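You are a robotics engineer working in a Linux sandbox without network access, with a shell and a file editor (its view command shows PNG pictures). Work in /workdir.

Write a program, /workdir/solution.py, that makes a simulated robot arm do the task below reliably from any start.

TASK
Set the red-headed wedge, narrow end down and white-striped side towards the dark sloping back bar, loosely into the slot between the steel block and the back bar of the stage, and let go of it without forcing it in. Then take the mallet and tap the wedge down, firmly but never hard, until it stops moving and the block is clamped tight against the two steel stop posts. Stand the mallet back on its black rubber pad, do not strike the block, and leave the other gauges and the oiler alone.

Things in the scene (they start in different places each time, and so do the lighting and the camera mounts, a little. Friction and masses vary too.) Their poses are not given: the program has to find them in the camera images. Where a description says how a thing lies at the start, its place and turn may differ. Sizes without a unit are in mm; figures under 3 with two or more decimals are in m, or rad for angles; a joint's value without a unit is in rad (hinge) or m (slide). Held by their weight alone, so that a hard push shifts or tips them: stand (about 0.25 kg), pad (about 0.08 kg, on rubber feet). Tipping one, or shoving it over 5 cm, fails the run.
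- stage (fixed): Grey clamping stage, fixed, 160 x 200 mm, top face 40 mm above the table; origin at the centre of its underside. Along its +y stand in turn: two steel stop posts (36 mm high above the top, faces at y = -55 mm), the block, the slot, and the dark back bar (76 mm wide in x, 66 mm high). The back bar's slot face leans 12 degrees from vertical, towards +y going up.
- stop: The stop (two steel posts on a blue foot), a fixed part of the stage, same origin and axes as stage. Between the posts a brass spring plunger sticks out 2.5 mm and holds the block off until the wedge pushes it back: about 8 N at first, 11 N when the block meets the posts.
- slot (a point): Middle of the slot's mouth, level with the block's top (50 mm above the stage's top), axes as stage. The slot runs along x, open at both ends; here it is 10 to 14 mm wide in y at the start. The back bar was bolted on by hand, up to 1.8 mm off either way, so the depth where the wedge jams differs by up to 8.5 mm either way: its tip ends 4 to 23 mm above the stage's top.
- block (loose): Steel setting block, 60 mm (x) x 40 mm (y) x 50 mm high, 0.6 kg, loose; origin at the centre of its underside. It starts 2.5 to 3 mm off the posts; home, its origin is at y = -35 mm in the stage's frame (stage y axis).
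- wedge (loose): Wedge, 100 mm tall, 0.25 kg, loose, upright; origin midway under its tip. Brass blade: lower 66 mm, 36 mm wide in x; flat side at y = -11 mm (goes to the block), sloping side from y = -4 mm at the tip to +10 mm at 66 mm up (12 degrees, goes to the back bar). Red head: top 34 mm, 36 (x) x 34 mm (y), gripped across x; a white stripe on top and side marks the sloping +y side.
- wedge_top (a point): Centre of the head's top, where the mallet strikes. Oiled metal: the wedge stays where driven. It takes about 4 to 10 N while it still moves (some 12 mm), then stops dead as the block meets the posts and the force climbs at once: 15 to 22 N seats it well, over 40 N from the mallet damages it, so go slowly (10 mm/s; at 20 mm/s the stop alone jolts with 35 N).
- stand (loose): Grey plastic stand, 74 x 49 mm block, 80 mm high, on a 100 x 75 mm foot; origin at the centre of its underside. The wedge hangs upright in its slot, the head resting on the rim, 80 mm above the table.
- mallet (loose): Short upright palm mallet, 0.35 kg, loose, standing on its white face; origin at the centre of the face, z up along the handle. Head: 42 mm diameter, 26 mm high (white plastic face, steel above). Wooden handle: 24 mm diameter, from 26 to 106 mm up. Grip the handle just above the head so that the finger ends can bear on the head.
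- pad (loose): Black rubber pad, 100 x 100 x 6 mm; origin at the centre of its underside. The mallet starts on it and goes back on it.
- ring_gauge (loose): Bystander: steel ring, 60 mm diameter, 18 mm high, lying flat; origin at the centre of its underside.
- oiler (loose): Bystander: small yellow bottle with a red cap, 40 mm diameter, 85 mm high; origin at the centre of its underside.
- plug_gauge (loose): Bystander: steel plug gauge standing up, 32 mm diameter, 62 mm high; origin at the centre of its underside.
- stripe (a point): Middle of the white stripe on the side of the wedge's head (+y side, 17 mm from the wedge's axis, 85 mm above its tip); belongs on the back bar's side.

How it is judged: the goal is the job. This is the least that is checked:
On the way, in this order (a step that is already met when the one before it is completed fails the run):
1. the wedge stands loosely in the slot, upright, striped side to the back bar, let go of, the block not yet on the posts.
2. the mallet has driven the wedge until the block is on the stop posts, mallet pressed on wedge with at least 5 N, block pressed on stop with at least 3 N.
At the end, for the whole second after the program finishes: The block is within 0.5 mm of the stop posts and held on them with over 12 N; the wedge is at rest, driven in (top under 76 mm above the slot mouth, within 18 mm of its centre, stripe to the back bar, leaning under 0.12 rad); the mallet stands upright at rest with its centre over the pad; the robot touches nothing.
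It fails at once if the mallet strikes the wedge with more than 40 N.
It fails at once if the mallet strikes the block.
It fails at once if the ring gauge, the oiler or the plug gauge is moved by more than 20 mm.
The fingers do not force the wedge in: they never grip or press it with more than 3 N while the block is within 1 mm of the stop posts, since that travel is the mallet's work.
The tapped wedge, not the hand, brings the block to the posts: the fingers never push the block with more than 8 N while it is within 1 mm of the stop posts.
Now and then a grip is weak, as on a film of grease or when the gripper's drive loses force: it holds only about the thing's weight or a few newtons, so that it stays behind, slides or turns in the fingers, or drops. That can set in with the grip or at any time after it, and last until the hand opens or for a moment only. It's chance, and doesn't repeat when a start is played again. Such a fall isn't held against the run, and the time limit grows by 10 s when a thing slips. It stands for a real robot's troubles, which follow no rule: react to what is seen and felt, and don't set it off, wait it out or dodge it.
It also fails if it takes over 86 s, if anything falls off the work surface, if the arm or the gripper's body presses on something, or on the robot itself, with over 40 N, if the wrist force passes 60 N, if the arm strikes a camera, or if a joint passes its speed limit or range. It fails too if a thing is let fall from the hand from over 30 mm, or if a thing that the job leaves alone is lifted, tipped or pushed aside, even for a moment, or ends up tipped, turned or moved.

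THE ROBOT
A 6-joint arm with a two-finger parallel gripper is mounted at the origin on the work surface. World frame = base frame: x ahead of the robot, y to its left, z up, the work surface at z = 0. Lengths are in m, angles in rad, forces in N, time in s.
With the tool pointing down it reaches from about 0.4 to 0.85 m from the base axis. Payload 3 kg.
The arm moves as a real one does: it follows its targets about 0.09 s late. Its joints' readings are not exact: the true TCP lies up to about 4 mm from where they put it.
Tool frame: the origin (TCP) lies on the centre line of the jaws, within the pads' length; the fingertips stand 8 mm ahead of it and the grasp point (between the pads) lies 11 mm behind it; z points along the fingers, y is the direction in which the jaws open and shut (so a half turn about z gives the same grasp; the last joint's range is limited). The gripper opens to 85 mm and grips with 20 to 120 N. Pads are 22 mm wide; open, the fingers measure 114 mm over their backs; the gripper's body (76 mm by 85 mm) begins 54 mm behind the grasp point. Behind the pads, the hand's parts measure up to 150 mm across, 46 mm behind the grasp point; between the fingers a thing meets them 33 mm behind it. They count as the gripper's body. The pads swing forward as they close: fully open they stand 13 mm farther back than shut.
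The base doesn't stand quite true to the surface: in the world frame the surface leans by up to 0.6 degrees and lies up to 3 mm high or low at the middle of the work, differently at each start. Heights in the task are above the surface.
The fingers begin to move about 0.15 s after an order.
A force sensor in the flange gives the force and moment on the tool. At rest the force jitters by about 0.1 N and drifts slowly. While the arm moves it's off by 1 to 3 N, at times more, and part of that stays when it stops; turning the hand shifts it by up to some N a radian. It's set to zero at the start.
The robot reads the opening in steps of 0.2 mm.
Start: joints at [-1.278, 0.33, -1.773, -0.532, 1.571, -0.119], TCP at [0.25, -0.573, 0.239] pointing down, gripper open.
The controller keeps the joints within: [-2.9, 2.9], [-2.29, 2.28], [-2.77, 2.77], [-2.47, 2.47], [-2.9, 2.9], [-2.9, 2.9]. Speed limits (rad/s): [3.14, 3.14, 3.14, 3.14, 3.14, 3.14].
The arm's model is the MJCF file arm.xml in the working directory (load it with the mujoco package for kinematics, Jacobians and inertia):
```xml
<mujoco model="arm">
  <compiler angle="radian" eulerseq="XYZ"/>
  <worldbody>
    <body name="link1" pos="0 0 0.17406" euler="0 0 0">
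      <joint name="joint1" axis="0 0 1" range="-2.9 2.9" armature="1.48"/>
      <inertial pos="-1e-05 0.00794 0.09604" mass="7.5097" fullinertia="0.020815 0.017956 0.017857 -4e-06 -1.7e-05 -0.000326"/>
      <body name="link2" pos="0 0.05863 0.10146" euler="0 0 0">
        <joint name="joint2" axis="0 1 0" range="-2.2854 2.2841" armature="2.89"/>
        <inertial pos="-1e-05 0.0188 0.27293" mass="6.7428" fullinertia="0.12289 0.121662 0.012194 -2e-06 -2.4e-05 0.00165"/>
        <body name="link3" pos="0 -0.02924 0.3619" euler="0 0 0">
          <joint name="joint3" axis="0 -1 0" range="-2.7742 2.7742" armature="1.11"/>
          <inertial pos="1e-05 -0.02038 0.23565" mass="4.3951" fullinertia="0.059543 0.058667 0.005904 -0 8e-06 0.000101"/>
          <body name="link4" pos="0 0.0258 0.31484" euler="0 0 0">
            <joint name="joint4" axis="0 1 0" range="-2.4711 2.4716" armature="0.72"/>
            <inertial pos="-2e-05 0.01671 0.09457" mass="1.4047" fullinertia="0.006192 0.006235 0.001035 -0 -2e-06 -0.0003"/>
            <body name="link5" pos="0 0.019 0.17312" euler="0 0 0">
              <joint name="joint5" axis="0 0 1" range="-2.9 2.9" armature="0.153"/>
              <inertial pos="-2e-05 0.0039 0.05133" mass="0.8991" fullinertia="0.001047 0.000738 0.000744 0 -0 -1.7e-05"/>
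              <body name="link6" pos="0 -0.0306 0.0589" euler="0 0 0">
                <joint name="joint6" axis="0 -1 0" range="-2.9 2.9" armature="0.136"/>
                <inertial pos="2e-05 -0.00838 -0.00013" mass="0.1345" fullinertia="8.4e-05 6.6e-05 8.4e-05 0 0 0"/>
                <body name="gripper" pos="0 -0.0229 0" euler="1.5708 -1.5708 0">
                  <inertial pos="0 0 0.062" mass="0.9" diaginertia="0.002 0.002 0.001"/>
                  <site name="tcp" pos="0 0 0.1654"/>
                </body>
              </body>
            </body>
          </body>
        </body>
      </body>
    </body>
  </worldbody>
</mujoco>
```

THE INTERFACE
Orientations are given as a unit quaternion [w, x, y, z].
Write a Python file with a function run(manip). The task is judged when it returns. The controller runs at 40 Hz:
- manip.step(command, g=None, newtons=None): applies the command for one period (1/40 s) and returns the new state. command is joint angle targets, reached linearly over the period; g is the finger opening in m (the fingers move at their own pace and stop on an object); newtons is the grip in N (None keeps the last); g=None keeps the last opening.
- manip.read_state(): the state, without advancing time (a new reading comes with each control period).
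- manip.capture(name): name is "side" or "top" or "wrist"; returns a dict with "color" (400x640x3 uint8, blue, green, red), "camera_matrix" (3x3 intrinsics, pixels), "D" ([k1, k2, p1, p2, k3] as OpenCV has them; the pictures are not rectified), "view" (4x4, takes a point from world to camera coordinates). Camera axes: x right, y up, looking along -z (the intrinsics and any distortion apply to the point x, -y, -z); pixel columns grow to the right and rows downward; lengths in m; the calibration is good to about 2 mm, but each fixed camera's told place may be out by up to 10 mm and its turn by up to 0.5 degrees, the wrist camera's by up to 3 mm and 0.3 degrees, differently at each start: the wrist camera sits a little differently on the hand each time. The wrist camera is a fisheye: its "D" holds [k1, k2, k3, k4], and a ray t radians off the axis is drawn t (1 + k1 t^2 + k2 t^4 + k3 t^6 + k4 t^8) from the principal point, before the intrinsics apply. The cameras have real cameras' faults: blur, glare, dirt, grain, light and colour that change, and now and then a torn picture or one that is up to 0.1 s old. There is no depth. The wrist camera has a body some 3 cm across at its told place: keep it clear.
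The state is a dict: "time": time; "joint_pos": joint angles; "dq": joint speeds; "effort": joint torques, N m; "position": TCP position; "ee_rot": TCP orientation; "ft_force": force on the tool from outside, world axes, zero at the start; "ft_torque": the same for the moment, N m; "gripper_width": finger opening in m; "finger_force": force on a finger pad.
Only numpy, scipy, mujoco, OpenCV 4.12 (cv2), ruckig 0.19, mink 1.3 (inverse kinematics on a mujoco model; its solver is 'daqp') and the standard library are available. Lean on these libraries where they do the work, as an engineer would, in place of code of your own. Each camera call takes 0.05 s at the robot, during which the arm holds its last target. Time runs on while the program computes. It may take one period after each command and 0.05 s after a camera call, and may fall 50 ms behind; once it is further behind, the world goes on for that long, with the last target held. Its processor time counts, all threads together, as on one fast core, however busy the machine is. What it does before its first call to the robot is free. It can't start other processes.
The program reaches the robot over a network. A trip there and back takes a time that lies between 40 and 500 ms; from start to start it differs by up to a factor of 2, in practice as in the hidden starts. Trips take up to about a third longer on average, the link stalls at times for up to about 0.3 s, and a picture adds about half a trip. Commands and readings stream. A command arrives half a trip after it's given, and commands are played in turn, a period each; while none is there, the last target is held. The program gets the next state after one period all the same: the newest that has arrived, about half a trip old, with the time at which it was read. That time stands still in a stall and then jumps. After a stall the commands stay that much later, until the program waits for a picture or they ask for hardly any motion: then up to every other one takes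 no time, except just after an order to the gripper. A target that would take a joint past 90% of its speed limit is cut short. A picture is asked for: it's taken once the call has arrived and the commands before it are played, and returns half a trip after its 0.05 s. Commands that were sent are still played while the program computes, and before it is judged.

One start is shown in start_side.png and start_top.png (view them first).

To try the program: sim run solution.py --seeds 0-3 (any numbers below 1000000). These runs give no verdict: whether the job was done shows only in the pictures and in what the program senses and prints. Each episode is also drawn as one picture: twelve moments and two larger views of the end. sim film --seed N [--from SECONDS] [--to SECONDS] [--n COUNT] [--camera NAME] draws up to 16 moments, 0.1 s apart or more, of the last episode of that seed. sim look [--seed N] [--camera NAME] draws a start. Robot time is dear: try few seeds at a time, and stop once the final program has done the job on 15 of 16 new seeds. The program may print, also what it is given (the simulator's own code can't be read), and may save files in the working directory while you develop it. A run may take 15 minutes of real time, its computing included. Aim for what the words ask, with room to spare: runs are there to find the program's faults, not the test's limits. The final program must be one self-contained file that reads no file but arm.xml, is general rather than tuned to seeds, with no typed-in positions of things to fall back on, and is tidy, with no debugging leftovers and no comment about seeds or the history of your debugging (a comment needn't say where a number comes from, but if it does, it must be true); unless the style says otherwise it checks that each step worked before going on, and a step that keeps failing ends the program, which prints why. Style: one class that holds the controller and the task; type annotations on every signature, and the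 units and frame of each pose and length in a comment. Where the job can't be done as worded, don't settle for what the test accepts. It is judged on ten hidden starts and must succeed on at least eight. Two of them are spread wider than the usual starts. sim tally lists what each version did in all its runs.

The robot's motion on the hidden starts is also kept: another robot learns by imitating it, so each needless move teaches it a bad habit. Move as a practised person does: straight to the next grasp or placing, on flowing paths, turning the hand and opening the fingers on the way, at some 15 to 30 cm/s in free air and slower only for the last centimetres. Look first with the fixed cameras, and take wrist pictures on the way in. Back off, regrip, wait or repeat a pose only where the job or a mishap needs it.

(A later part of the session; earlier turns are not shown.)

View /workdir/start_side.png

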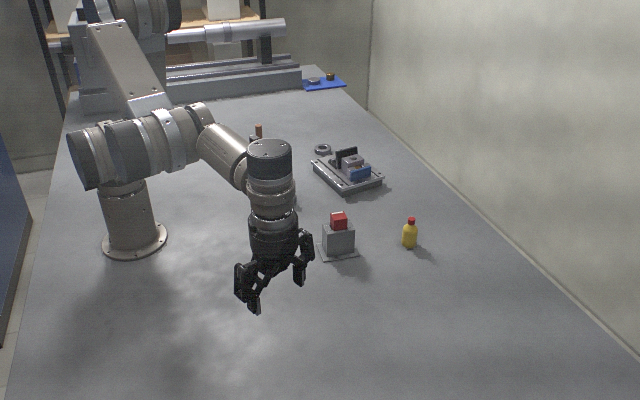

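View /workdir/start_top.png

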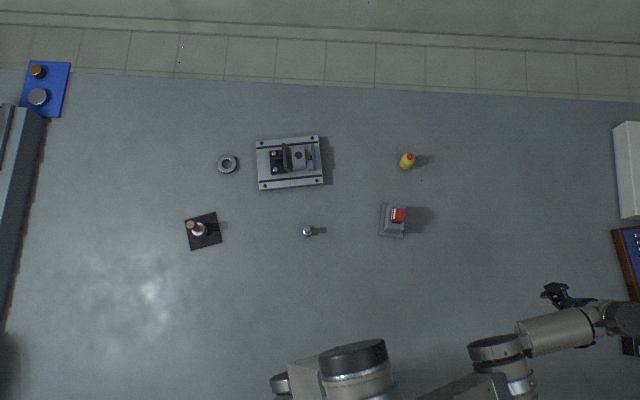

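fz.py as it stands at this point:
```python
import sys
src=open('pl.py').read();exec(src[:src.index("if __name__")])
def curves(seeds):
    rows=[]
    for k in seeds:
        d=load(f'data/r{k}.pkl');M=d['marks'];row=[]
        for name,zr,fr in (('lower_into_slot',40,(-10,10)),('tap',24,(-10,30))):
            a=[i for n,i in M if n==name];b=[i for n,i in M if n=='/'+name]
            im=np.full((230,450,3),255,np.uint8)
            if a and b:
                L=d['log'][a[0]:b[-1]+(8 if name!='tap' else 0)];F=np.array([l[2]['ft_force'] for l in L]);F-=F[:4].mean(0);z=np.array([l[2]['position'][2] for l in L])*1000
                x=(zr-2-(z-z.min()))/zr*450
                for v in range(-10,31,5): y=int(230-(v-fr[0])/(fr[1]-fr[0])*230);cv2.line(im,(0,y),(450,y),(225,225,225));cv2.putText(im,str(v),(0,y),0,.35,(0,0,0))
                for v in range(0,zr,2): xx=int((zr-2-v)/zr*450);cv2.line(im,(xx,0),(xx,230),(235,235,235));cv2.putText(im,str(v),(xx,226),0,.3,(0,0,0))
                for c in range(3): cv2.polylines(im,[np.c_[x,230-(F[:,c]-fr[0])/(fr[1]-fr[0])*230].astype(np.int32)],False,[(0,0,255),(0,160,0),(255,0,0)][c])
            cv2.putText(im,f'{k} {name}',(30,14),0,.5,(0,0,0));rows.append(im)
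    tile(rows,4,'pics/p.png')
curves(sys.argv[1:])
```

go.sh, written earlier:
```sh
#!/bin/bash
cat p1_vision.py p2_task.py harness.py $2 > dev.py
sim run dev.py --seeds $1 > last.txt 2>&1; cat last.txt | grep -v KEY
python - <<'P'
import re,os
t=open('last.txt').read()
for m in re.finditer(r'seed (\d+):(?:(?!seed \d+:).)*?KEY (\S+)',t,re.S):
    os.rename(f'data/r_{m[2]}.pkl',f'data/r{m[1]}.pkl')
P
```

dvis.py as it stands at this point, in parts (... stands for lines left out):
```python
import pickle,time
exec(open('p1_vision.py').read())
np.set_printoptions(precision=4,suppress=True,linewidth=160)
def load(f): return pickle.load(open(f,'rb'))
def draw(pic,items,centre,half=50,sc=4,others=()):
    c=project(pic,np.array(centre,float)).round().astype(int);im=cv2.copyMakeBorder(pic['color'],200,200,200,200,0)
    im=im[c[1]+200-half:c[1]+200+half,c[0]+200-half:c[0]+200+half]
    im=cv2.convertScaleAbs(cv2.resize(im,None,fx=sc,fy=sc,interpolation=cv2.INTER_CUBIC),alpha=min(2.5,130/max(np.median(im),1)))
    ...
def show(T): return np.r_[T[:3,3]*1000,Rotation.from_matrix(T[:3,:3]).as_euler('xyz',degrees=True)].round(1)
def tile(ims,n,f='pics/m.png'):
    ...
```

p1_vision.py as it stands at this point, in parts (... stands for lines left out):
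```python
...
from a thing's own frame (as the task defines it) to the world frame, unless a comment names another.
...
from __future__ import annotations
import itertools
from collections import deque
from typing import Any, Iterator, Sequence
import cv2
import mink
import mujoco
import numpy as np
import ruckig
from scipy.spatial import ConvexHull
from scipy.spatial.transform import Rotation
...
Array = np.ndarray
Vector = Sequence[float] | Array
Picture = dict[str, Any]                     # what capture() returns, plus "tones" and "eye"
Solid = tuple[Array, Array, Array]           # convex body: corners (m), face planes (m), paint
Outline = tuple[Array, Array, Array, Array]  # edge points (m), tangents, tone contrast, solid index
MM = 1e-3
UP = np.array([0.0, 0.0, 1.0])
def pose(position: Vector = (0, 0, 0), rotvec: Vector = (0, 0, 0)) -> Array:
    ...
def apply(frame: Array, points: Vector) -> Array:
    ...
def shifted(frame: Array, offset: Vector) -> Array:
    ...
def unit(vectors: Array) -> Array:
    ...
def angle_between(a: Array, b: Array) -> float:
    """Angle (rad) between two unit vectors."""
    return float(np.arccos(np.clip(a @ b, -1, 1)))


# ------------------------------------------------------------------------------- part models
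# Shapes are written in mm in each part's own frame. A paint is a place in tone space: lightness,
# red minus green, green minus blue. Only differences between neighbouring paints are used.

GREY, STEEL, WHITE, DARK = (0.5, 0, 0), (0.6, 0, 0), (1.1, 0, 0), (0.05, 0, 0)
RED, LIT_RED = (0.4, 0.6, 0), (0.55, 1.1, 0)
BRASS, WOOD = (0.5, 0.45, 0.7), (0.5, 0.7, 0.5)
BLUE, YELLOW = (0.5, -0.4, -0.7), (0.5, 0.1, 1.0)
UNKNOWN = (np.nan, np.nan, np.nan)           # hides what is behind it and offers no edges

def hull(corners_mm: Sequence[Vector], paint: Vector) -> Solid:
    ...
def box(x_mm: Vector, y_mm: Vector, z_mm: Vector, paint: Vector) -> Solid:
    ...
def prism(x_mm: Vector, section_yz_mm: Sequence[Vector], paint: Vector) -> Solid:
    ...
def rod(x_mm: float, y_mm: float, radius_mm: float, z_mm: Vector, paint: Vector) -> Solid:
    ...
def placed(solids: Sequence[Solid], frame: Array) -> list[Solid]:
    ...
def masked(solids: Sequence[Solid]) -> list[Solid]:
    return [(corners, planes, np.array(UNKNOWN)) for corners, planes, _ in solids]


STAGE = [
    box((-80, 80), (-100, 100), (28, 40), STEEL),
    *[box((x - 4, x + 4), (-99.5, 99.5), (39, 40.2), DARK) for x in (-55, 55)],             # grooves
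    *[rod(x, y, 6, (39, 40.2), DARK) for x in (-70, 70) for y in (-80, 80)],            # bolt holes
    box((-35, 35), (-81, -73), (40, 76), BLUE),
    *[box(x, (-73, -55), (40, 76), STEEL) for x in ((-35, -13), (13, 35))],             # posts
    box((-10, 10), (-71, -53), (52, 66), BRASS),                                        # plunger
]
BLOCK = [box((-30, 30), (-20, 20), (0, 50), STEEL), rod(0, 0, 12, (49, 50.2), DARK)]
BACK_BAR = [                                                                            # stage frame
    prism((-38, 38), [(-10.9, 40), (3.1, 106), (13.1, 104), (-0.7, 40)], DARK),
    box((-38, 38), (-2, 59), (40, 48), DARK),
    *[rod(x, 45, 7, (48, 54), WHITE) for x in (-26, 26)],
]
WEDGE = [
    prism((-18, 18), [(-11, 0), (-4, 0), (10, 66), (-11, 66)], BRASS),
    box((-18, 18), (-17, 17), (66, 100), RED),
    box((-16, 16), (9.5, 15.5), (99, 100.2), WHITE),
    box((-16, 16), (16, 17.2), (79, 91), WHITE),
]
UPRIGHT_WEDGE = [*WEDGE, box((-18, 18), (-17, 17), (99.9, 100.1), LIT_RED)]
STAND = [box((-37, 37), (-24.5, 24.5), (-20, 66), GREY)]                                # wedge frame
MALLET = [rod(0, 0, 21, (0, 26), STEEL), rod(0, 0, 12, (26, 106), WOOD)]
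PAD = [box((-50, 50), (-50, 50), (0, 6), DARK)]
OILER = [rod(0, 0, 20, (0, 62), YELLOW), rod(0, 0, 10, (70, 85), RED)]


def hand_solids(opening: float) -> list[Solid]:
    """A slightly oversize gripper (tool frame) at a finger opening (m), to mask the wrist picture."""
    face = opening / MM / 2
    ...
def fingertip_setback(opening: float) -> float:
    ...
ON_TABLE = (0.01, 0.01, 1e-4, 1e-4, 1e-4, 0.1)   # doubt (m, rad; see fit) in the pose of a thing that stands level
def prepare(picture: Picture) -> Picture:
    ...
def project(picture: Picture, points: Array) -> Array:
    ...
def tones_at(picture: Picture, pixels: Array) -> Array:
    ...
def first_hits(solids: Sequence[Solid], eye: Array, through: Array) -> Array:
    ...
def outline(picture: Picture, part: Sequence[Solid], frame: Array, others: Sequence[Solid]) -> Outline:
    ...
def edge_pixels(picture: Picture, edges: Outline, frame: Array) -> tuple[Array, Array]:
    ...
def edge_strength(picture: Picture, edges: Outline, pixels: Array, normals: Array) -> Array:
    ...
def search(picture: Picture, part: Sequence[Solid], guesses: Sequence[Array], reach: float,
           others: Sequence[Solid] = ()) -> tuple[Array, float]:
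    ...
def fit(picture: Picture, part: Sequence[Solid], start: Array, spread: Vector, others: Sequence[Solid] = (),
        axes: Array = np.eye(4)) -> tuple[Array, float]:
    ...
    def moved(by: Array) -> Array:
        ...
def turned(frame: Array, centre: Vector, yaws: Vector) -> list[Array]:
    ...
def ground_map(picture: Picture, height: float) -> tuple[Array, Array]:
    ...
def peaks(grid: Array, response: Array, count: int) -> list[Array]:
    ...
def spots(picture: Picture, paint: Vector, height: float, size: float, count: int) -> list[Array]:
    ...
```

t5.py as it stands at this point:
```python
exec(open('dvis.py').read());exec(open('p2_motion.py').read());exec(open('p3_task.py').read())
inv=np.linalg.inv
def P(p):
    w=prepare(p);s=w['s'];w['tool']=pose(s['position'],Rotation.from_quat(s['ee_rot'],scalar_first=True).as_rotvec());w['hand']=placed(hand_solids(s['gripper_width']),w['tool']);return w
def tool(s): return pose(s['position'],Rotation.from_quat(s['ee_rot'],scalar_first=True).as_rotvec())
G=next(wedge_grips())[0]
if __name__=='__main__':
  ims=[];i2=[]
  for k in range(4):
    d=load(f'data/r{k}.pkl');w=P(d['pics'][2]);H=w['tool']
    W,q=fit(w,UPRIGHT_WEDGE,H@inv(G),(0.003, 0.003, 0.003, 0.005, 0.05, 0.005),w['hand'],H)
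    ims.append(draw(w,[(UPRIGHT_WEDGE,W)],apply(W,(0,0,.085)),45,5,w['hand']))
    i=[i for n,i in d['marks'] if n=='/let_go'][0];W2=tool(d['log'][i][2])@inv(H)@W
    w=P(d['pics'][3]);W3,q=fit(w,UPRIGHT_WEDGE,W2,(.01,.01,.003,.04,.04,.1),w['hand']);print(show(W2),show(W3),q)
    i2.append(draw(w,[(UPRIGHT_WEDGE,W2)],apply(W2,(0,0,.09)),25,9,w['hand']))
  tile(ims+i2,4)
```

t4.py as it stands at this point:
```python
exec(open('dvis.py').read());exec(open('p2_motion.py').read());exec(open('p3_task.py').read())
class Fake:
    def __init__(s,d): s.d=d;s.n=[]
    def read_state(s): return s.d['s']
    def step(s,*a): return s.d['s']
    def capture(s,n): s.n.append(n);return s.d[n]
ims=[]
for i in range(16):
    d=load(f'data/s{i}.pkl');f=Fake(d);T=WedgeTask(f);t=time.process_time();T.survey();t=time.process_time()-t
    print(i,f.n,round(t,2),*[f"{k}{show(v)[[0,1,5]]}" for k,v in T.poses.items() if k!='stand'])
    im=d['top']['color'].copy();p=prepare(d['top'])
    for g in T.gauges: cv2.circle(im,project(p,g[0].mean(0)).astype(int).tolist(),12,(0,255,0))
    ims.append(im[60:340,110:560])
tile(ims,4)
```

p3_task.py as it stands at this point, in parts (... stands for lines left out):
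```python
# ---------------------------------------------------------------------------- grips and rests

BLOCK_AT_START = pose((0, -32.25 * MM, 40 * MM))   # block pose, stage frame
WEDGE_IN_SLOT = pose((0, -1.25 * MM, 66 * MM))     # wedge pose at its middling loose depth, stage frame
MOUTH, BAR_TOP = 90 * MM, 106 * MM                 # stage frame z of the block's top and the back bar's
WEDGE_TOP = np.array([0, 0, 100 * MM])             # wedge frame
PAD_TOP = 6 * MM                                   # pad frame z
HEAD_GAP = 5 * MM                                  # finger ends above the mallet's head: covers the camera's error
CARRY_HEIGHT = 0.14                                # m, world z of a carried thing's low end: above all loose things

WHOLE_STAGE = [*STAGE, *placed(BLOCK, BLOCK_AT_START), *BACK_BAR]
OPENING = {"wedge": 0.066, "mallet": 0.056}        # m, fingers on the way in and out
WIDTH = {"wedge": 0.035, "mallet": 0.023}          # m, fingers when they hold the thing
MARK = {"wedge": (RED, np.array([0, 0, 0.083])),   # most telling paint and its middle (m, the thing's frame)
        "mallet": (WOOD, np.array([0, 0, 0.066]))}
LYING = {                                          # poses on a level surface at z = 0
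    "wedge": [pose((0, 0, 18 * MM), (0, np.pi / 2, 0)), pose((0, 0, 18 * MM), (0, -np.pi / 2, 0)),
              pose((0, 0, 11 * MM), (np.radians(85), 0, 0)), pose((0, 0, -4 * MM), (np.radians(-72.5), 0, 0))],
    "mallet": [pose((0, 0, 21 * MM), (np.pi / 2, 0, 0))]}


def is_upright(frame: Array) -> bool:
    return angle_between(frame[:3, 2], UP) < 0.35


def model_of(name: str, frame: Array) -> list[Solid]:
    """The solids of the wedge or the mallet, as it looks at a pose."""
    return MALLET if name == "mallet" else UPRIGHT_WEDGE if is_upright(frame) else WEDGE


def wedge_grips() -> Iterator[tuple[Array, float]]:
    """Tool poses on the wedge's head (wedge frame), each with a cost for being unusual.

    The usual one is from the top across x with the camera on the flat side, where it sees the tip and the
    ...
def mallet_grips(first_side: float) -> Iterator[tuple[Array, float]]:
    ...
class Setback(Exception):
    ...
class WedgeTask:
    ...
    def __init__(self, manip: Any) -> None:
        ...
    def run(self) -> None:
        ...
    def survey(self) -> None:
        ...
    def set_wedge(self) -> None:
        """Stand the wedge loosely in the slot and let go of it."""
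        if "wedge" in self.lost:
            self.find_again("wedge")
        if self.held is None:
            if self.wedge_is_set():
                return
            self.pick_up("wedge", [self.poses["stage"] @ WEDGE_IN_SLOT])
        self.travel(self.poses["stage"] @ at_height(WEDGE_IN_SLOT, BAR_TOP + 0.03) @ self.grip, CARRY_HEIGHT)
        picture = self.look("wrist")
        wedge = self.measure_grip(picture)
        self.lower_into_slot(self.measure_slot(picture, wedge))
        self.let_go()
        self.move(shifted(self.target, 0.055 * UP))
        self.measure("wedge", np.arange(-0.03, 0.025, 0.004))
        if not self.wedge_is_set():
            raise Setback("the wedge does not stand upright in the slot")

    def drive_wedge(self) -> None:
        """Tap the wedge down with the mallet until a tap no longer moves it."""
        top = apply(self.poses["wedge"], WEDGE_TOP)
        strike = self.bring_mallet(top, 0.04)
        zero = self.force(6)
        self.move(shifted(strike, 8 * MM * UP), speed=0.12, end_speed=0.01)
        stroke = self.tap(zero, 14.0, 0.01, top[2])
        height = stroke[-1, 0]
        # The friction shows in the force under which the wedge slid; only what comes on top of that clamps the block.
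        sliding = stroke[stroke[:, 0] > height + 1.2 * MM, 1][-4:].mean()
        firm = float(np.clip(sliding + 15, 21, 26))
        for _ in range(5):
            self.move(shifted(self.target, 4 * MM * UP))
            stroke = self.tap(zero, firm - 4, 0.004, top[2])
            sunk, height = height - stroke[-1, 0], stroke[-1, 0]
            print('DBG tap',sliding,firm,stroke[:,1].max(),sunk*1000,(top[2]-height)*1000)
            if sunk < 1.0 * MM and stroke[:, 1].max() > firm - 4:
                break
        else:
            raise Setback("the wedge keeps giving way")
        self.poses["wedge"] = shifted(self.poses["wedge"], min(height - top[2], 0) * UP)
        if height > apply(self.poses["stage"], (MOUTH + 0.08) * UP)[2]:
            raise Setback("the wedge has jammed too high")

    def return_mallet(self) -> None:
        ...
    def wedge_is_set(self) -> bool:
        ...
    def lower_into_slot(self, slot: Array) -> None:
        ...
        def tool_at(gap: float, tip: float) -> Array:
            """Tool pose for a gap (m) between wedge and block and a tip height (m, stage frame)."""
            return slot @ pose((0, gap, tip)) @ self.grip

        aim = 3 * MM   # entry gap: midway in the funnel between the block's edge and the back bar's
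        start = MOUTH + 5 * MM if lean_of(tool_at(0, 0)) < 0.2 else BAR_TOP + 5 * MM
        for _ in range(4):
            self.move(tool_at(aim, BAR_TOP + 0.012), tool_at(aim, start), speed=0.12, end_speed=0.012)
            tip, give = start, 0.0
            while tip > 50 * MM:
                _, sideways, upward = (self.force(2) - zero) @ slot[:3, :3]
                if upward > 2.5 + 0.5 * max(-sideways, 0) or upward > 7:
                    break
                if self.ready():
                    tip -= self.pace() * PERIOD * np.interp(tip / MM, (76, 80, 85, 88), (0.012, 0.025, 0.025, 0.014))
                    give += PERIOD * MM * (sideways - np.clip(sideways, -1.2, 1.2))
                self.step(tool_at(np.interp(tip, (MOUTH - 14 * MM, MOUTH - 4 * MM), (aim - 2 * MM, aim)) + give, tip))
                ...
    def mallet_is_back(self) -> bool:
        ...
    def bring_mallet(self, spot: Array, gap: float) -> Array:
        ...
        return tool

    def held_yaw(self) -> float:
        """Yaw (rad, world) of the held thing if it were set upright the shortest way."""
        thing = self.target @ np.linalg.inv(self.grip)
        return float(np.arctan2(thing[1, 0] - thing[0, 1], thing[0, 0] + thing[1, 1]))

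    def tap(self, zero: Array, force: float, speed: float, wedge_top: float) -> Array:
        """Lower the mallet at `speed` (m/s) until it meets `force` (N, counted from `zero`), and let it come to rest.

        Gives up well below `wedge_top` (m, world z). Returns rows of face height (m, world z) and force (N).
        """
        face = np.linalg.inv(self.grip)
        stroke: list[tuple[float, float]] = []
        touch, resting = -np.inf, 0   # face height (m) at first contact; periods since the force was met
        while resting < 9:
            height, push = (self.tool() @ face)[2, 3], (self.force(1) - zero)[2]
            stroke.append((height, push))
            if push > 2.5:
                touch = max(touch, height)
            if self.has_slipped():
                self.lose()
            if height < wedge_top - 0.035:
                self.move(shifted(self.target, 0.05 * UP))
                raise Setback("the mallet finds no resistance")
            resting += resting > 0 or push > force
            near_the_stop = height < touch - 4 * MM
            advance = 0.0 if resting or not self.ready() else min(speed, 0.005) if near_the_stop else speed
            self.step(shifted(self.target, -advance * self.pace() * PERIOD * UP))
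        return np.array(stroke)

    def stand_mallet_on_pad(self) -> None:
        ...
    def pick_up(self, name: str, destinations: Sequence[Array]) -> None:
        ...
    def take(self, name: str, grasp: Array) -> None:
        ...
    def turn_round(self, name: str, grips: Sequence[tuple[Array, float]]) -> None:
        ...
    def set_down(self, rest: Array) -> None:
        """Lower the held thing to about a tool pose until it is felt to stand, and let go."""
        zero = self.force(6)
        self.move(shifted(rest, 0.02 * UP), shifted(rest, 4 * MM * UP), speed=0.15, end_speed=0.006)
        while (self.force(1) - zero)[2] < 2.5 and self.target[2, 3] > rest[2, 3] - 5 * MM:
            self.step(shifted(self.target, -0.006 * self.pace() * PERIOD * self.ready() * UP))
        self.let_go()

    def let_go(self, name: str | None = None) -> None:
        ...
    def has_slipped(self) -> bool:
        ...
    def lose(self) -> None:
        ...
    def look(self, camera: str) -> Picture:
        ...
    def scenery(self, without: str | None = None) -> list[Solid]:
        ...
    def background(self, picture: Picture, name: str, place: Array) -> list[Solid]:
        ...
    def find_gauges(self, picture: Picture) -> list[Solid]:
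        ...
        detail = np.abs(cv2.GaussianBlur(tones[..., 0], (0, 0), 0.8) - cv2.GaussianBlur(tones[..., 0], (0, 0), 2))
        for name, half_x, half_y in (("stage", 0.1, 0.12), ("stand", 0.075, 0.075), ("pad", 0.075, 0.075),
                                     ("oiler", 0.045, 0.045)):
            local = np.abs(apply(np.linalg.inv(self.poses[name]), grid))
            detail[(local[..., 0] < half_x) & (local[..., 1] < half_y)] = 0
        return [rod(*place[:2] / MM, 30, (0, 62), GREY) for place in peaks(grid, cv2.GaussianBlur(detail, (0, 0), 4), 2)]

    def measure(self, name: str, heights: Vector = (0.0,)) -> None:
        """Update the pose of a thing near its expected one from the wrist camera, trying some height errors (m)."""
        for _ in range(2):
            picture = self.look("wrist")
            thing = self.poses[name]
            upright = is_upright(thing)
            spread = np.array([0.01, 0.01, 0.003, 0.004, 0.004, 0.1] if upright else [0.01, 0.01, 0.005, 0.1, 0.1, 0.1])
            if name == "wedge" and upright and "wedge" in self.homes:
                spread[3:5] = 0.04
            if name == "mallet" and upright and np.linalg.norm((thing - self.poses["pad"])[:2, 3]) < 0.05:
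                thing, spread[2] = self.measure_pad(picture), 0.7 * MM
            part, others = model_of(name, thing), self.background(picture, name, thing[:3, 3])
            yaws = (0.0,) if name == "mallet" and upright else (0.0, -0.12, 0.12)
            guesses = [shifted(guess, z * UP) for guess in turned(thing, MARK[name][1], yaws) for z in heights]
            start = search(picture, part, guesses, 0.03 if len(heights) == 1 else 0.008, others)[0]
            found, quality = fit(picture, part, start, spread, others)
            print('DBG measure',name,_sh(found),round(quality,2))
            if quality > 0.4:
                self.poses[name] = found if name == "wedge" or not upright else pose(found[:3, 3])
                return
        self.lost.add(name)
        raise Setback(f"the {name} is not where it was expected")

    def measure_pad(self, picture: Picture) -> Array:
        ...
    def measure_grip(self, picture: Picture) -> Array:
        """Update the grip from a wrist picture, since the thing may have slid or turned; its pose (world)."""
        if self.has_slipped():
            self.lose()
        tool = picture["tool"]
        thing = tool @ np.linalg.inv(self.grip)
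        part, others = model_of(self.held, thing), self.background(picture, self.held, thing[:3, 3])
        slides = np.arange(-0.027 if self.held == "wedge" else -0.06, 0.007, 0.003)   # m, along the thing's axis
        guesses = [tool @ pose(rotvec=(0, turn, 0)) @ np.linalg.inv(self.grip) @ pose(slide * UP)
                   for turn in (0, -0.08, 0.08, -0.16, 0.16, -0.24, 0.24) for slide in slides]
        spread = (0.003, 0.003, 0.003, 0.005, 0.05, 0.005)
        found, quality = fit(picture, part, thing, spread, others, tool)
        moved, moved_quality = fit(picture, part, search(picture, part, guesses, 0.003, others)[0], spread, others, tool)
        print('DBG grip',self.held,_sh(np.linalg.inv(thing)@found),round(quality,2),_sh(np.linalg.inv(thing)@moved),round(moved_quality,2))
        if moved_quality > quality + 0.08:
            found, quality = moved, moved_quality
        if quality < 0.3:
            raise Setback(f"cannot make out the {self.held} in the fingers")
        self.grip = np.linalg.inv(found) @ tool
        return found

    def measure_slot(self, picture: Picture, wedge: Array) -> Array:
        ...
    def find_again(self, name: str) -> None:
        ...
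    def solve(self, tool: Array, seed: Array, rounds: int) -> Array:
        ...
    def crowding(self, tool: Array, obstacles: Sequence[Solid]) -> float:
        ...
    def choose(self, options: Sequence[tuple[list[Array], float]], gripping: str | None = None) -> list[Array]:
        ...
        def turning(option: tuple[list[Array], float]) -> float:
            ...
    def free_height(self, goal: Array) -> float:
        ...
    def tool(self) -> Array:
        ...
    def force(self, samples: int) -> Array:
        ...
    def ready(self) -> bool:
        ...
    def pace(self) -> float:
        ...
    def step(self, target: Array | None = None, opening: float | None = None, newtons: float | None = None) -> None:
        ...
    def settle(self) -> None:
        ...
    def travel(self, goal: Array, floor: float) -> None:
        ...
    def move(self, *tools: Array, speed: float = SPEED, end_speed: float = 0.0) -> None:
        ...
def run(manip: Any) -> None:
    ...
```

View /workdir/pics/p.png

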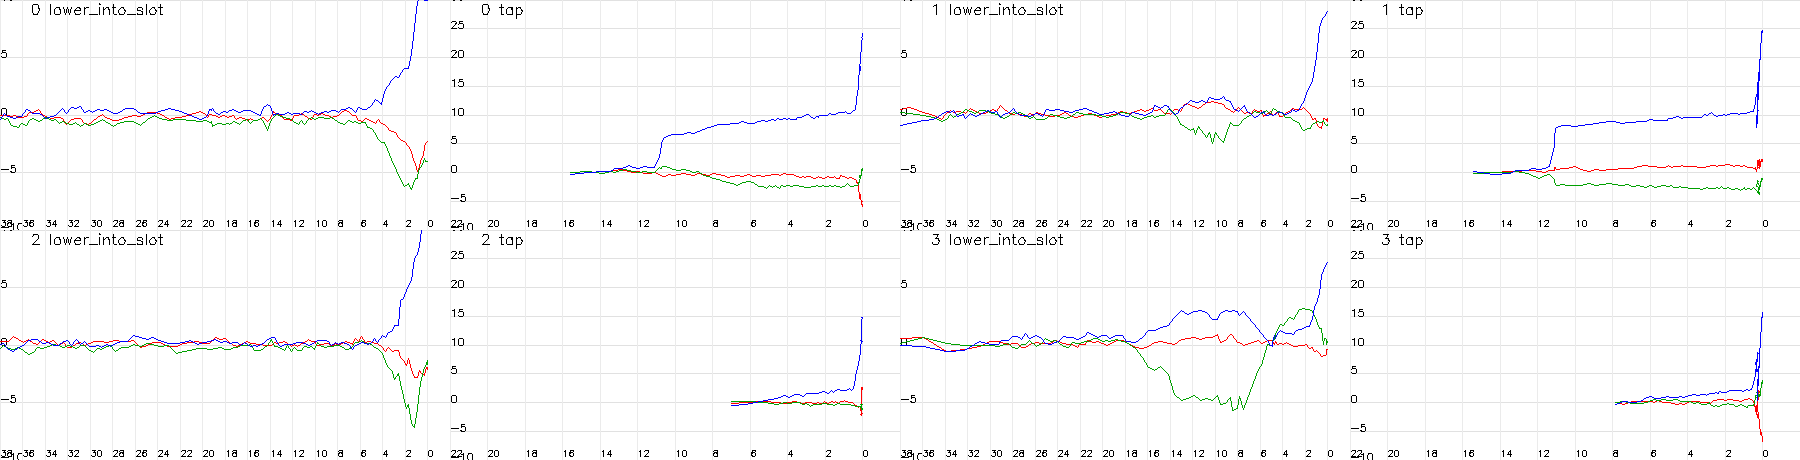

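```bash
cd /workdir; python - <<'E'
s=open('p1_vision.py').read()
s=s.replace("(9.5, 15.5), (99, 100.2)","(11, 16), (99, 100.2)")
s=s.replace('''STAND = [''','''# Seen nearly edge-on, the wedge's sides mirror their surroundings and only its top keeps its colour.
WEDGE_FROM_ABOVE = [*[(corners, planes, np.array(GREY)) for corners, planes, _ in WEDGE[:2]],
                    WEDGE[2], UPRIGHT_WEDGE[-1]]
STAND = [''')
open('p1_vision.py','w').write(s)
E
cat > t6.py <<'E'
src=open('t5.py').read();exec(src[:src.index("if __name__")])
ims=[];i2=[]
for k in range(4):
    d=load(f'data/r{k}.pkl');w=P(d['pics'][2]);H=w['tool']
    W,q=fit(w,UPRIGHT_WEDGE,H@inv(G),(0.003, 0.003, 0.003, 0.005, 0.02, 0.005),w['hand'],H);print('hand',show(G@inv(H)@W),q)
    i=[i for n,i in d['marks'] if n=='/let_go'][0];W2=tool(d['log'][i][2])@inv(H)@W
    w=P(d['pics'][3])
    st,sc=search(w,WEDGE_FROM_ABOVE,[shifted(W2,z*UP) for z in np.arange(-.03,.025,.003)],.001,w['hand'])
    W3,q=fit(w,WEDGE_FROM_ABOVE,st,(.002,.002,.003,.01,.01,.1),w['hand']);print(show(W2),show(st),show(W3),q)
    i=[i for n,i in d['marks'] if n=='/take'][0];W0=tool(d['log'][i][2])@inv(G);w=P(d['pics'][1])
    for m in (WEDGE_FROM_ABOVE,UPRIGHT_WEDGE+STAND):
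        W3,q=fit(w,m,W0,(.01,.01,.003,.004,.004,.1),w['hand']);print('  stand',show(W3),q)
    for j,L in ((5,ims),(6,i2)):
        w=P(d['pics'][j]);H=w['tool'];a=unit(H[:3,2]*(1,1,0));K=tool_in(a-UP,UP,(0,0,.0444))
        M=pose((H@pose())[:3,3]-(0,0,.0444))
        out=[]
        for dz in (0,-.006,-.012):
            M2,q=fit(w,MALLET,shifted(M,dz*UP),(0.003, 0.003, 0.003, 0.005, 0.02, 0.005),w['hand'],H);print('   m',dz,show(inv(M)@M2),round(q,2));out.append(M2)
        L.append(draw(w,[(MALLET,out[0])],apply(M,(0,0,.08)),45,5,w['hand']))
tile(ims+i2,4)
E
python t6.py
```

View /workdir/pics/m.png

```text
hand [-0.7  0.5  0.4  0.3 -0.   0. ] 0.7468354430379747
[695.6 -90.2  56.2   0.4  -0.1 -20.1] [695.6 -91.2  56.2   0.4  -0.1 -20.1] [695.3 -91.5  56.5   0.3  -0.1 -20. ] 0.8392857142857143
  stand [600.9 224.6  15.5   0.   -0.  -14.4] 0.9090909090909091
  stand [601.2 225.6  14.1   0.   -0.  -14.8] 0.9295774647887324
   m 0 [-2.  -1.9 -1.1  0.1 -0.1 -0. ] 0.9
   m -0.006 [-1.9 -2.2 -2.7  0.6 -0.3 -0. ] 0.9
   m -0.012 [-2.  -2.8 -5.4  0.7 -0.4 -0. ] 0.87
   m 0 [-1.4  0.3  0.6  0.3 -0.2  0. ] 0.85
   m -0.006 [-1.4 -0.4 -1.1  0.7 -0.4  0. ] 0.85
   m -0.012 [ -1.9  -0.9 -10.5   0.1  -0.1   0. ] 0.31
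hand [ 1.8  0.5 -1.6 -0.3  0.   0. ] 0.9166666666666666
[657.9 -40.8  61.    0.1  -0.1  17.3] [658.9 -39.8  58.    0.1  -0.1  17.3] [658.3 -39.4  57.2   0.   -0.1  17.1] 0.9107142857142857
  stand [ 520.6 -364.3   12.8   -0.1   -0.1   -1.5] 0.8947368421052632
  stand [ 521.7 -363.2   10.2   -0.1   -0.1   -2.4] 0.7073170731707317
   m 0 [ 3.  -0.8 -2.   0.1  0.1 -0. ] 0.78
   m -0.006 [ 3.7 -1.6 -3.8  0.2  0.1 -0. ] 0.78
   m -0.012 [  2.1   0.4 -11.2   0.3   0.2  -0. ] 0.22
   m 0 [ 2.8 -0.  -1.9  0.3  0.2  0. ] 0.72
   m -0.006 [ 3.6 -0.9 -3.5  0.3  0.2  0. ] 0.76
   m -0.012 [  2.9  -0.3 -10.6   0.3   0.2   0. ] 0.3
hand [-0.6  0.2 -0.8 -0.3  0.  -0. ] 0.8194444444444444
[543.5 -15.5  55.7  -0.1  -0.1 -17.4] [544.5 -14.5  49.7  -0.1  -0.1 -17.4] [544.7 -14.4  49.5  -0.1  -0.1 -17. ] 0.9272727272727272
  stand [477.9 302.8  10.6   0.   -0.    5.1] 0.9818181818181818
  stand [477.9 303.5   9.5   0.   -0.    5.3] 0.8732394366197183
   m 0 [-2.1 -2.8 -3.3 -0.2  0.1 -0. ] 0.8
   m -0.006 [-2.  -3.5 -6.   0.4 -0.2 -0. ] 0.85
   m -0.012 [-2.  -4.  -8.4  0.8 -0.5 -0. ] 0.84
   m 0 [-1.9 -1.5 -3.4  0.  -0.  -0. ] 0.97
   m -0.006 [-1.9 -2.  -5.7  0.6 -0.4 -0. ] 1.0
   m -0.012 [-1.9 -2.5 -7.6  1.  -0.6 -0. ] 1.0
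hand [-0.4 -0.2 -4.8 -0.3 -0.  -0. ] 0.9041095890410958
[ 568.5 -113.7   62.7    0.2   -0.1    2.7] [ 568.5 -113.7   59.7    0.2   -0.1    2.7] [ 569.1 -113.5   59.5    0.1   -0.1    2.8] 0.9272727272727272
  stand [ 461.5 -373.2    9.1   -0.1   -0.    19.7] 0.9454545454545454
  stand [ 461.2 -372.5    7.9   -0.1   -0.    20.1] 0.9722222222222222
   m 0 [ 0.2 -1.5 -1.1  0.5 -0.   0. ] 0.73
   m -0.006 [ 0.6 -2.  -3.   1.  -0.  -0. ] 0.72
   m -0.012 [ 1.1 -2.6 -6.8  1.1  0.   0. ] 0.64
   m 0 [ 0.5 -0.8 -1.6  0.4 -0.   0. ] 0.66
   m -0.006 [ 0.9 -2.6 -4.1  0.4  0.   0. ] 0.68
   m -0.012 [ 1.7 -3.  -7.9  0.7  0.   0. ] 0.5
```

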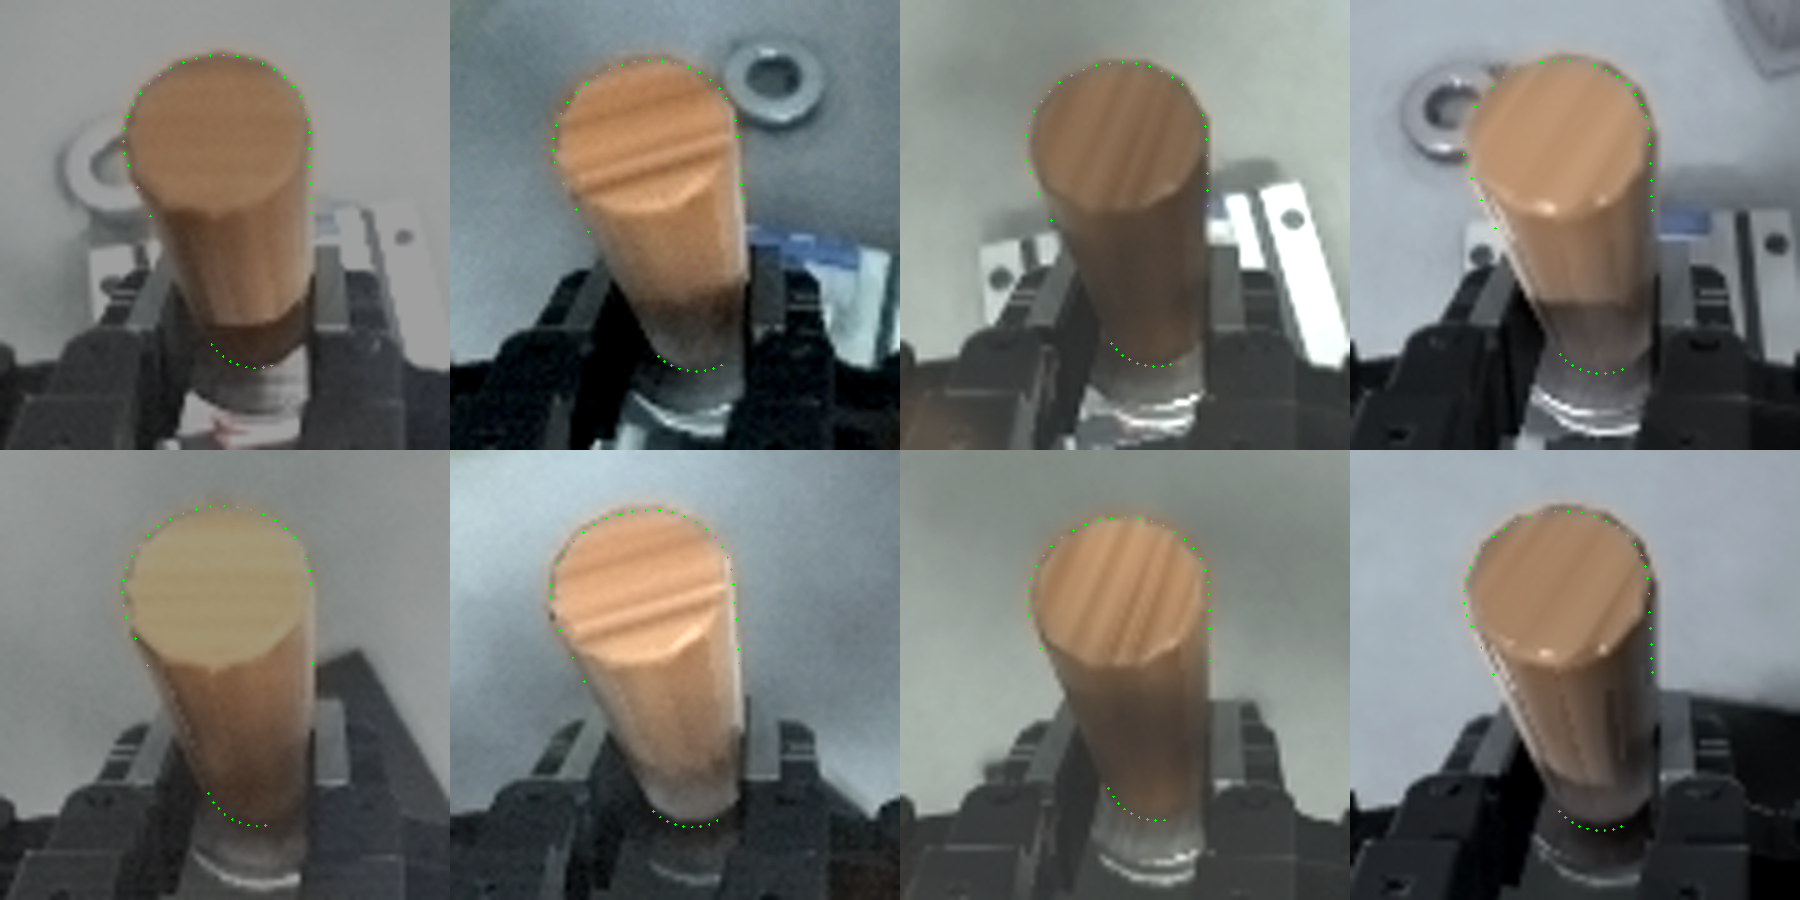

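```bash
cd /workdir; python - <<'E'
s=open('p1_vision.py').read()
s=s.replace("box((-18, 18), (-17, 17), (66, 100), RED)","box((-17.7, 17.7), (-16.7, 16.7), (66, 100), RED)").replace("box((-18, 18), (-17, 17), (99.9, 100.1), LIT_RED)","box((-17.7, 17.7), (-16.7, 16.7), (99.9, 100.1), LIT_RED)")
s=s.replace("rod(0, 0, 12, (26, 106), WOOD)","rod(0, 0, 11.7, (26, 106), WOOD)").replace("box((-50, 50), (-50, 50), (0, 6), DARK)","box((-49.6, 49.6), (-49.6, 49.6), (0, 6), DARK)")
s=s.replace("Only differences between neighbouring paints are used.","Only differences between neighbouring paints are used.\n# The wedge's head, the handle and the pad are drawn a little undersize, as they appear in the pictures.")
open('p1_vision.py','w').write(s)
s=open('p3_task.py').read()
s=s.replace('''def model_of(name: str, frame: Array) -> list[Solid]:
    """The solids of the wedge or the mallet, as it looks at a pose."""
    return MALLET if name == "mallet" else UPRIGHT_WEDGE if is_upright(frame) else WEDGE
''','''def model_of(name: str, frame: Array, held: bool = False) -> list[Solid]:
    """The solids of the wedge or the mallet, as the wrist camera sees it at a pose."""
    if name == "mallet":
        return MALLET
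    if not is_upright(frame):
        return WEDGE
    return UPRIGHT_WEDGE if held else WEDGE_FROM_ABOVE
''')
s=s.replace("model_of(self.held, thing)","model_of(self.held, thing, held=True)")
s=s.replace('''        self.measure("wedge", np.arange(-0.03, 0.025, 0.004))
        if not self.wedge_is_set():
            raise Setback("the wedge does not stand upright in the slot")
''','''        felt = self.poses["wedge"]
        self.measure("wedge", 4 * MM, np.arange(-0.03, 0.028, 0.003))
        if not self.wedge_is_set():
            raise Setback("the wedge does not stand upright in the slot")
        if abs(self.poses["wedge"][2, 3] - felt[2, 3]) < 8 * MM:   # touch gives heights better than the camera does
            self.poses["wedge"] = felt
''')
s=s.replace('def measure(self, name: str, heights: Vector = (0.0,)) -> None:','def measure(self, name: str, reach: float = 0.03, heights: Vector = (0.0,)) -> None:')
s=s.replace("0.03 if len(heights) == 1 else 0.008","reach").replace("spread[3:5] = 0.04","spread[3:5] = 0.02")
s=s.replace('''        stroke = self.tap(zero, 14.0, 0.01, top[2])''','''        along_bar = self.poses["stage"][:3, :3] @ (0, -np.tan(BAR_SLOPE), -1)
        stroke = self.tap(zero, 14.0, 0.01, along_bar)
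        print('DBG touch',round((stroke[stroke[:,1]>3,0][0]-top[2])*1000,1),'travel',round((stroke[stroke[:,1]>3,0][0]-stroke[-1,0])*1000,1),'peak',stroke[:,1].max().round(1))''')
s=s.replace("self.tap(zero, firm - 4, 0.004, top[2])","self.tap(zero, firm - 4, 0.004, -UP)")
s=s.replace("speed: float, wedge_top: float) -> Array:","speed: float, direction: Array) -> Array:")
s=s.replace("Gives up well below `wedge_top` (m, world z). Returns rows","It moves along `direction` (world axes). Returns rows")
s=s.replace("if height < wedge_top - 0.035:",'if height < self.poses["stage"][2, 3] + 0.128:   # well below the deepest wedge top, clear of the back bar')
s=s.replace("-advance * self.pace() * PERIOD * UP","advance * self.pace() * PERIOD * direction")
s=s.replace("WEDGE_TOP = ","BAR_SLOPE = np.radians(12)\nWEDGE_TOP = ")
s=s.replace("spread = (0.003, 0.003, 0.003, 0.005, 0.05, 0.005)","spread = (0.003, 0.003, 0.002, 0.005, 0.025, 0.005)").replace("quality + 0.08","quality + 0.12")
s=s.replace("(aim - 2 * MM, aim)","(aim - 2.5 * MM, aim)").replace("or upward > 7","or upward > 6")
s=s.replace("rest[2, 3] - 5 * MM","rest[2, 3] - 8 * MM")
open('p3_task.py','w').write(s)
E
./go.sh 4-9 | grep -v 'choose\|drawn'; python fz.py 4 5 6 7 8 9
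```

View /workdir/pics/p.png

```text
seed 4: ran (25.12 s, 0.43 s of it while the program computed)
  peaks (forces smoothed over 0.04 s; joint_speed as a share of its limit): {'wrist_N': 23.45, 'joint_speed': 0.46}
  printed:
    DBG measure wedge [ 400.6 -169.6   13.5   -0.    -0.    -6.3] 0.89
    DBG grip wedge [ 0.3 -2.6 -1.6 -0.4 -0.   0. ] 0.85 [ 0.4 -2.3 -3.2 -0.7 -0.   0. ] 0.86
    DBG slot [550.  110.3   0.7   0.    0.  -17.3] 0.89 [  4.6 -32.7  40.    0.    0.    0. ]
    DBG insert tip 68.0 give -1.0 [-0.42  1.67  3.08]
    DBG measure wedge [550.9 111.9  54.6  -0.   -0.1 -19.7] 0.81
    DBG pad [489.8 359.6   0.7   0.    0.    4.4] 1.0
    DBG measure mallet [499.6 358.4   6.6  -0.    0.   -0.4] 0.85
    DBG grip mallet [ 0.3 -0.5 -0.7  0.  -0.  -0. ] 0.53 [-1.3  1.1  2.4 -0.1  0.   0. ] 0.53
    DBG touch 11.6 travel 11.3 peak 18.5
    DBG tap 7.810708000147185 22.810708000147187 25.10810174521846 0.07895383176820259 -0.20360824995480087
    DBG grip mallet [ 0.7 -0.5 -0.1  0.7 -0.  -0. ] 0.65 [-1.   0.5  2.3  0.3 -0.   0. ] 0.62
    DBG pad [489.9 359.2   0.1   0.    0.    4.4] 1.0
    DBG measure mallet [499.  358.2   6.2   0.    0.   -0.5] 0.92
    Done: the wedge is driven home and the mallet is back on its pad.
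seed 5: ran (13.82 s, 1.02 s of it while the program computed)
  peaks (forces smoothed over 0.04 s; joint_speed as a share of its limit): {'wrist_N': 6.47, 'joint_speed': 0.31}
  printed:
    DBG measure wedge [467.2 284.8  13.9  -0.   -0.   14.4] 0.96
    DBG grip wedge [-0.9  1.2 -1.9  0.1 -0.  -0. ] 0.89 [-0.6  1.9 -4.9 -0.4 -0.  -0. ] 0.92
    DBG slot [609.9  27.8  -1.6   0.   -0.   -9.6] 0.86 [ -5.3 -32.6  40.    0.   -0.    0. ]
    DBG insert tip 64.4 give 0.2 [-1.55  0.89  3.97]
    DBG measure wedge [611.2  26.1  58.8  -0.1  -0.1 -10.2] 0.9
    11.8 s: trying to drive the wedge: there is no room for the hand
    11.8 s: trying to drive the wedge: there is no room for the hand
    11.8 s: trying to drive the wedge: there is no room for the hand
    11.8 s: trying to drive the wedge: there is no room for the hand
    11.8 s: trying to drive the wedge: there is no room for the hand
    Stopped: could not drive the wedge.
seed 6: ran (37.21 s, 0.72 s of it while the program computed)
  peaks (forces smoothed over 0.04 s; joint_speed as a share of its limit): {'wrist_N': 19.18, 'joint_speed': 0.6}
  printed:
    DBG measure wedge [528.4 170.1  15.1   0.    0.   12.3] 0.89
    7.0 s: trying to set the wedge: the wedge slipped out of the fingers
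    DBG again wrist [523.7 173.5  15.1  -0.   -0.   14.2] 0.58 1.0 [0.58 0.56 0.53 0.48]
    DBG measure wedge [524.4 170.5  15.3  -0.2   0.   12.9] 0.92
    DBG grip wedge [-0.9  1.3  0.3  0.9 -0.   0. ] 0.9 [-1.1  1.2  0.5  0.9 -0.   0. ] 0.93
    DBG slot [ 689.9 -123.6    3.8    0.    -0.    -5.6] 0.88 [  2.4 -32.8  40.    0.    0.    0. ]
    DBG insert tip 58.7 give 0.4 [-0.39  2.12  2.57]
    DBG measure wedge [ 689.3 -126.6   64.9    0.1   -0.    -6. ] 0.85
    DBG pad [ 495.7 -286.1    2.7   -0.     0.    -3.7] 1.0
    DBG measure mallet [ 512.  -302.2    8.7   -0.    -0.    -0.5] 0.74
    21.1 s: trying to drive the wedge: the fingers closed to 50 mm, which is not the mallet
    DBG pad [ 495.  -285.9    3.3   -0.     0.    -4.3] 0.98
    DBG measure mallet [ 511.3 -302.2    9.2   -0.     0.    -0.4] 0.76
    DBG grip mallet [-1.8 -0.6 -0.3  0.8 -0.  -0. ] 0.61 [-1.2  1.7 -5.6  4.7  0.   0. ] 0.69
    DBG touch 0.5 travel 11.6 peak 17.0
    DBG tap 6.391208846125803 21.391208846125803 22.606479142010425 0.10083211103958933 11.232469343646134
    DBG grip mallet [-0.  -1.8 -1.3 -0.7  0.   0. ] 0.6 [  2.2   6.1 -10.9   8.8  -0.   -0. ] 0.54
    DBG pad [ 494.2 -286.3    3.3    0.     0.    -4.4] 0.98
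    DBG measure mallet [ 507.3 -296.9    9.2   -0.1   -0.    -0.4] 0.82
    Done: the wedge is driven home and the mallet is back on its pad.
seed 7: ran (28.57 s, 0.53 s of it while the program computed)
  peaks (forces smoothed over 0.04 s; joint_speed as a share of its limit): {'wrist_N': 19.3, 'joint_speed': 0.48}
  printed:
    DBG measure wedge [ 353.9 -285.    12.7   -0.    -0.     1.1] 0.89
    DBG grip wedge [ 1.5  1.5 -1.1  0.9 -0.   0. ] 0.77 [ 1.7  2.5 -4.9 -0.1 -0.   0. ] 0.78
    DBG slot [502.5  48.2   1.    0.    0.  -11.3] 0.86 [  3.6 -33.2  40.    0.    0.   -0. ]
    DBG insert tip 60.8 give -1.0 [-0.61 -6.14  6.2 ]
    DBG measure wedge [503.1  49.   47.2  -0.1  -0.  -12.6] 0.8
    DBG pad [609.4 266.6   3.4  -0.   -0.   21.7] 1.0
    DBG measure mallet [623.1 272.5   9.3  -0.   -0.    0.1] 0.53
    DBG grip mallet [ 1.   3.9 -2.4  0.3  0.2 -0. ] 0.58 [-0.6  6.2 -6.3  2.3  1.5  0. ] 0.72
    DBG touch 5.4 travel 11.2 peak 17.8
    DBG tap 9.275365712002833 24.27536571200283 23.357169316606843 0.33501487569354005 6.1445242238368785
    DBG grip mallet [-0.  -0.4 -0.3  0.1  0.1 -0. ] 0.59 [ 1.4 -1.6 -5.8  1.2  0.7  0. ] 0.54
    DBG pad [611.2 267.    2.8   0.   -0.   21.6] 1.0
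    DBG measure mallet [617.5 271.8   8.8  -0.   -0.    0.2] 0.66
    Done: the wedge is driven home and the mallet is back on its pad.
seed 8: ran (28.62 s, 0.52 s of it while the program computed)
  peaks (forces smoothed over 0.04 s; joint_speed as a share of its limit): {'wrist_N': 26.96, 'joint_speed': 0.37}
  printed:
    DBG measure wedge [ 433.8 -357.6   14.1   -0.    -0.    -4.4] 0.87
    DBG grip wedge [ 0.3  1.2 -3.4  1.1 -0.  -0. ] 0.8 [ 0.9  2.6 -8.5  0.5  0.  -0. ] 0.97
    DBG slot [573.8  -5.7   0.7   0.    0.   10.8] 0.89 [ -4.5 -32.9  40.    0.   -0.    0. ]
    DBG insert tip 61.4 give 0.1 [-0.2   0.82  2.75]
    DBG measure wedge [574.   -8.2  63.4   0.3   0.1  10.7] 0.95
    DBG pad [456.7 308.5   0.8  -0.   -0.    5.8] 0.93
    DBG measure mallet [463.4 316.    6.6  -0.    0.   -0.1] 0.75
    DBG grip mallet [ 0.6 -1.2 -2.  -1.3  0.  -0. ] 0.74 [ -0.6 -11.8   5.9 -10.    0.   -0. ] 0.57
    DBG touch 0.8 travel 11.3 peak 19.7
    DBG tap 9.62471733398994 24.624717333989942 29.889444153398763 0.16424843904555564 10.745847667903819
    DBG grip mallet [ 0.8  2.4 -0.9  2.  -0.   0. ] 0.71 [ -1.  -11.7   7.1  -8.8   0.   -0. ] 0.6
    DBG pad [457.2 308.    0.2  -0.   -0.    5.7] 0.92
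    DBG measure mallet [462.8 315.1   6.1  -0.   -0.    0.4] 0.77
    Done: the wedge is driven home and the mallet is back on its pad.
seed 9: ran (14.97 s, 1.17 s of it while the program computed)
  peaks (forces smoothed over 0.04 s; joint_speed as a share of its limit): {'wrist_N': 4.41, 'joint_speed': 0.29}
  printed:
    DBG measure wedge [521.1 252.5  11.3  -0.    0.   12.5] 0.96
    DBG grip wedge [-1.4  0.3 -0.7 -0.7 -0.   0. ] 0.76 [-1.5  0.3 -0.7 -0.7 -0.   0. ] 0.75
    DBG slot [674.3 -67.3   0.3  -0.    0.   10.4] 0.85 [ -5.3 -32.7  40.    0.   -0.    0. ]
    DBG insert tip 54.5 give 1.3 [-0.62  1.17  3.04]
    DBG measure wedge [675.2 -65.   46.5  -0.2  -0.1  10.5] 0.73
    12.8 s: trying to drive the wedge: there is no room for the hand
    12.8 s: trying to drive the wedge: there is no room for the hand
    12.8 s: trying to drive the wedge: there is no room for the hand
    12.8 s: trying to drive the wedge: there is no room for the hand
    12.8 s: trying to drive the wedge: there is no room for the hand
    Stopped: could not drive the wedge.
6 run
```

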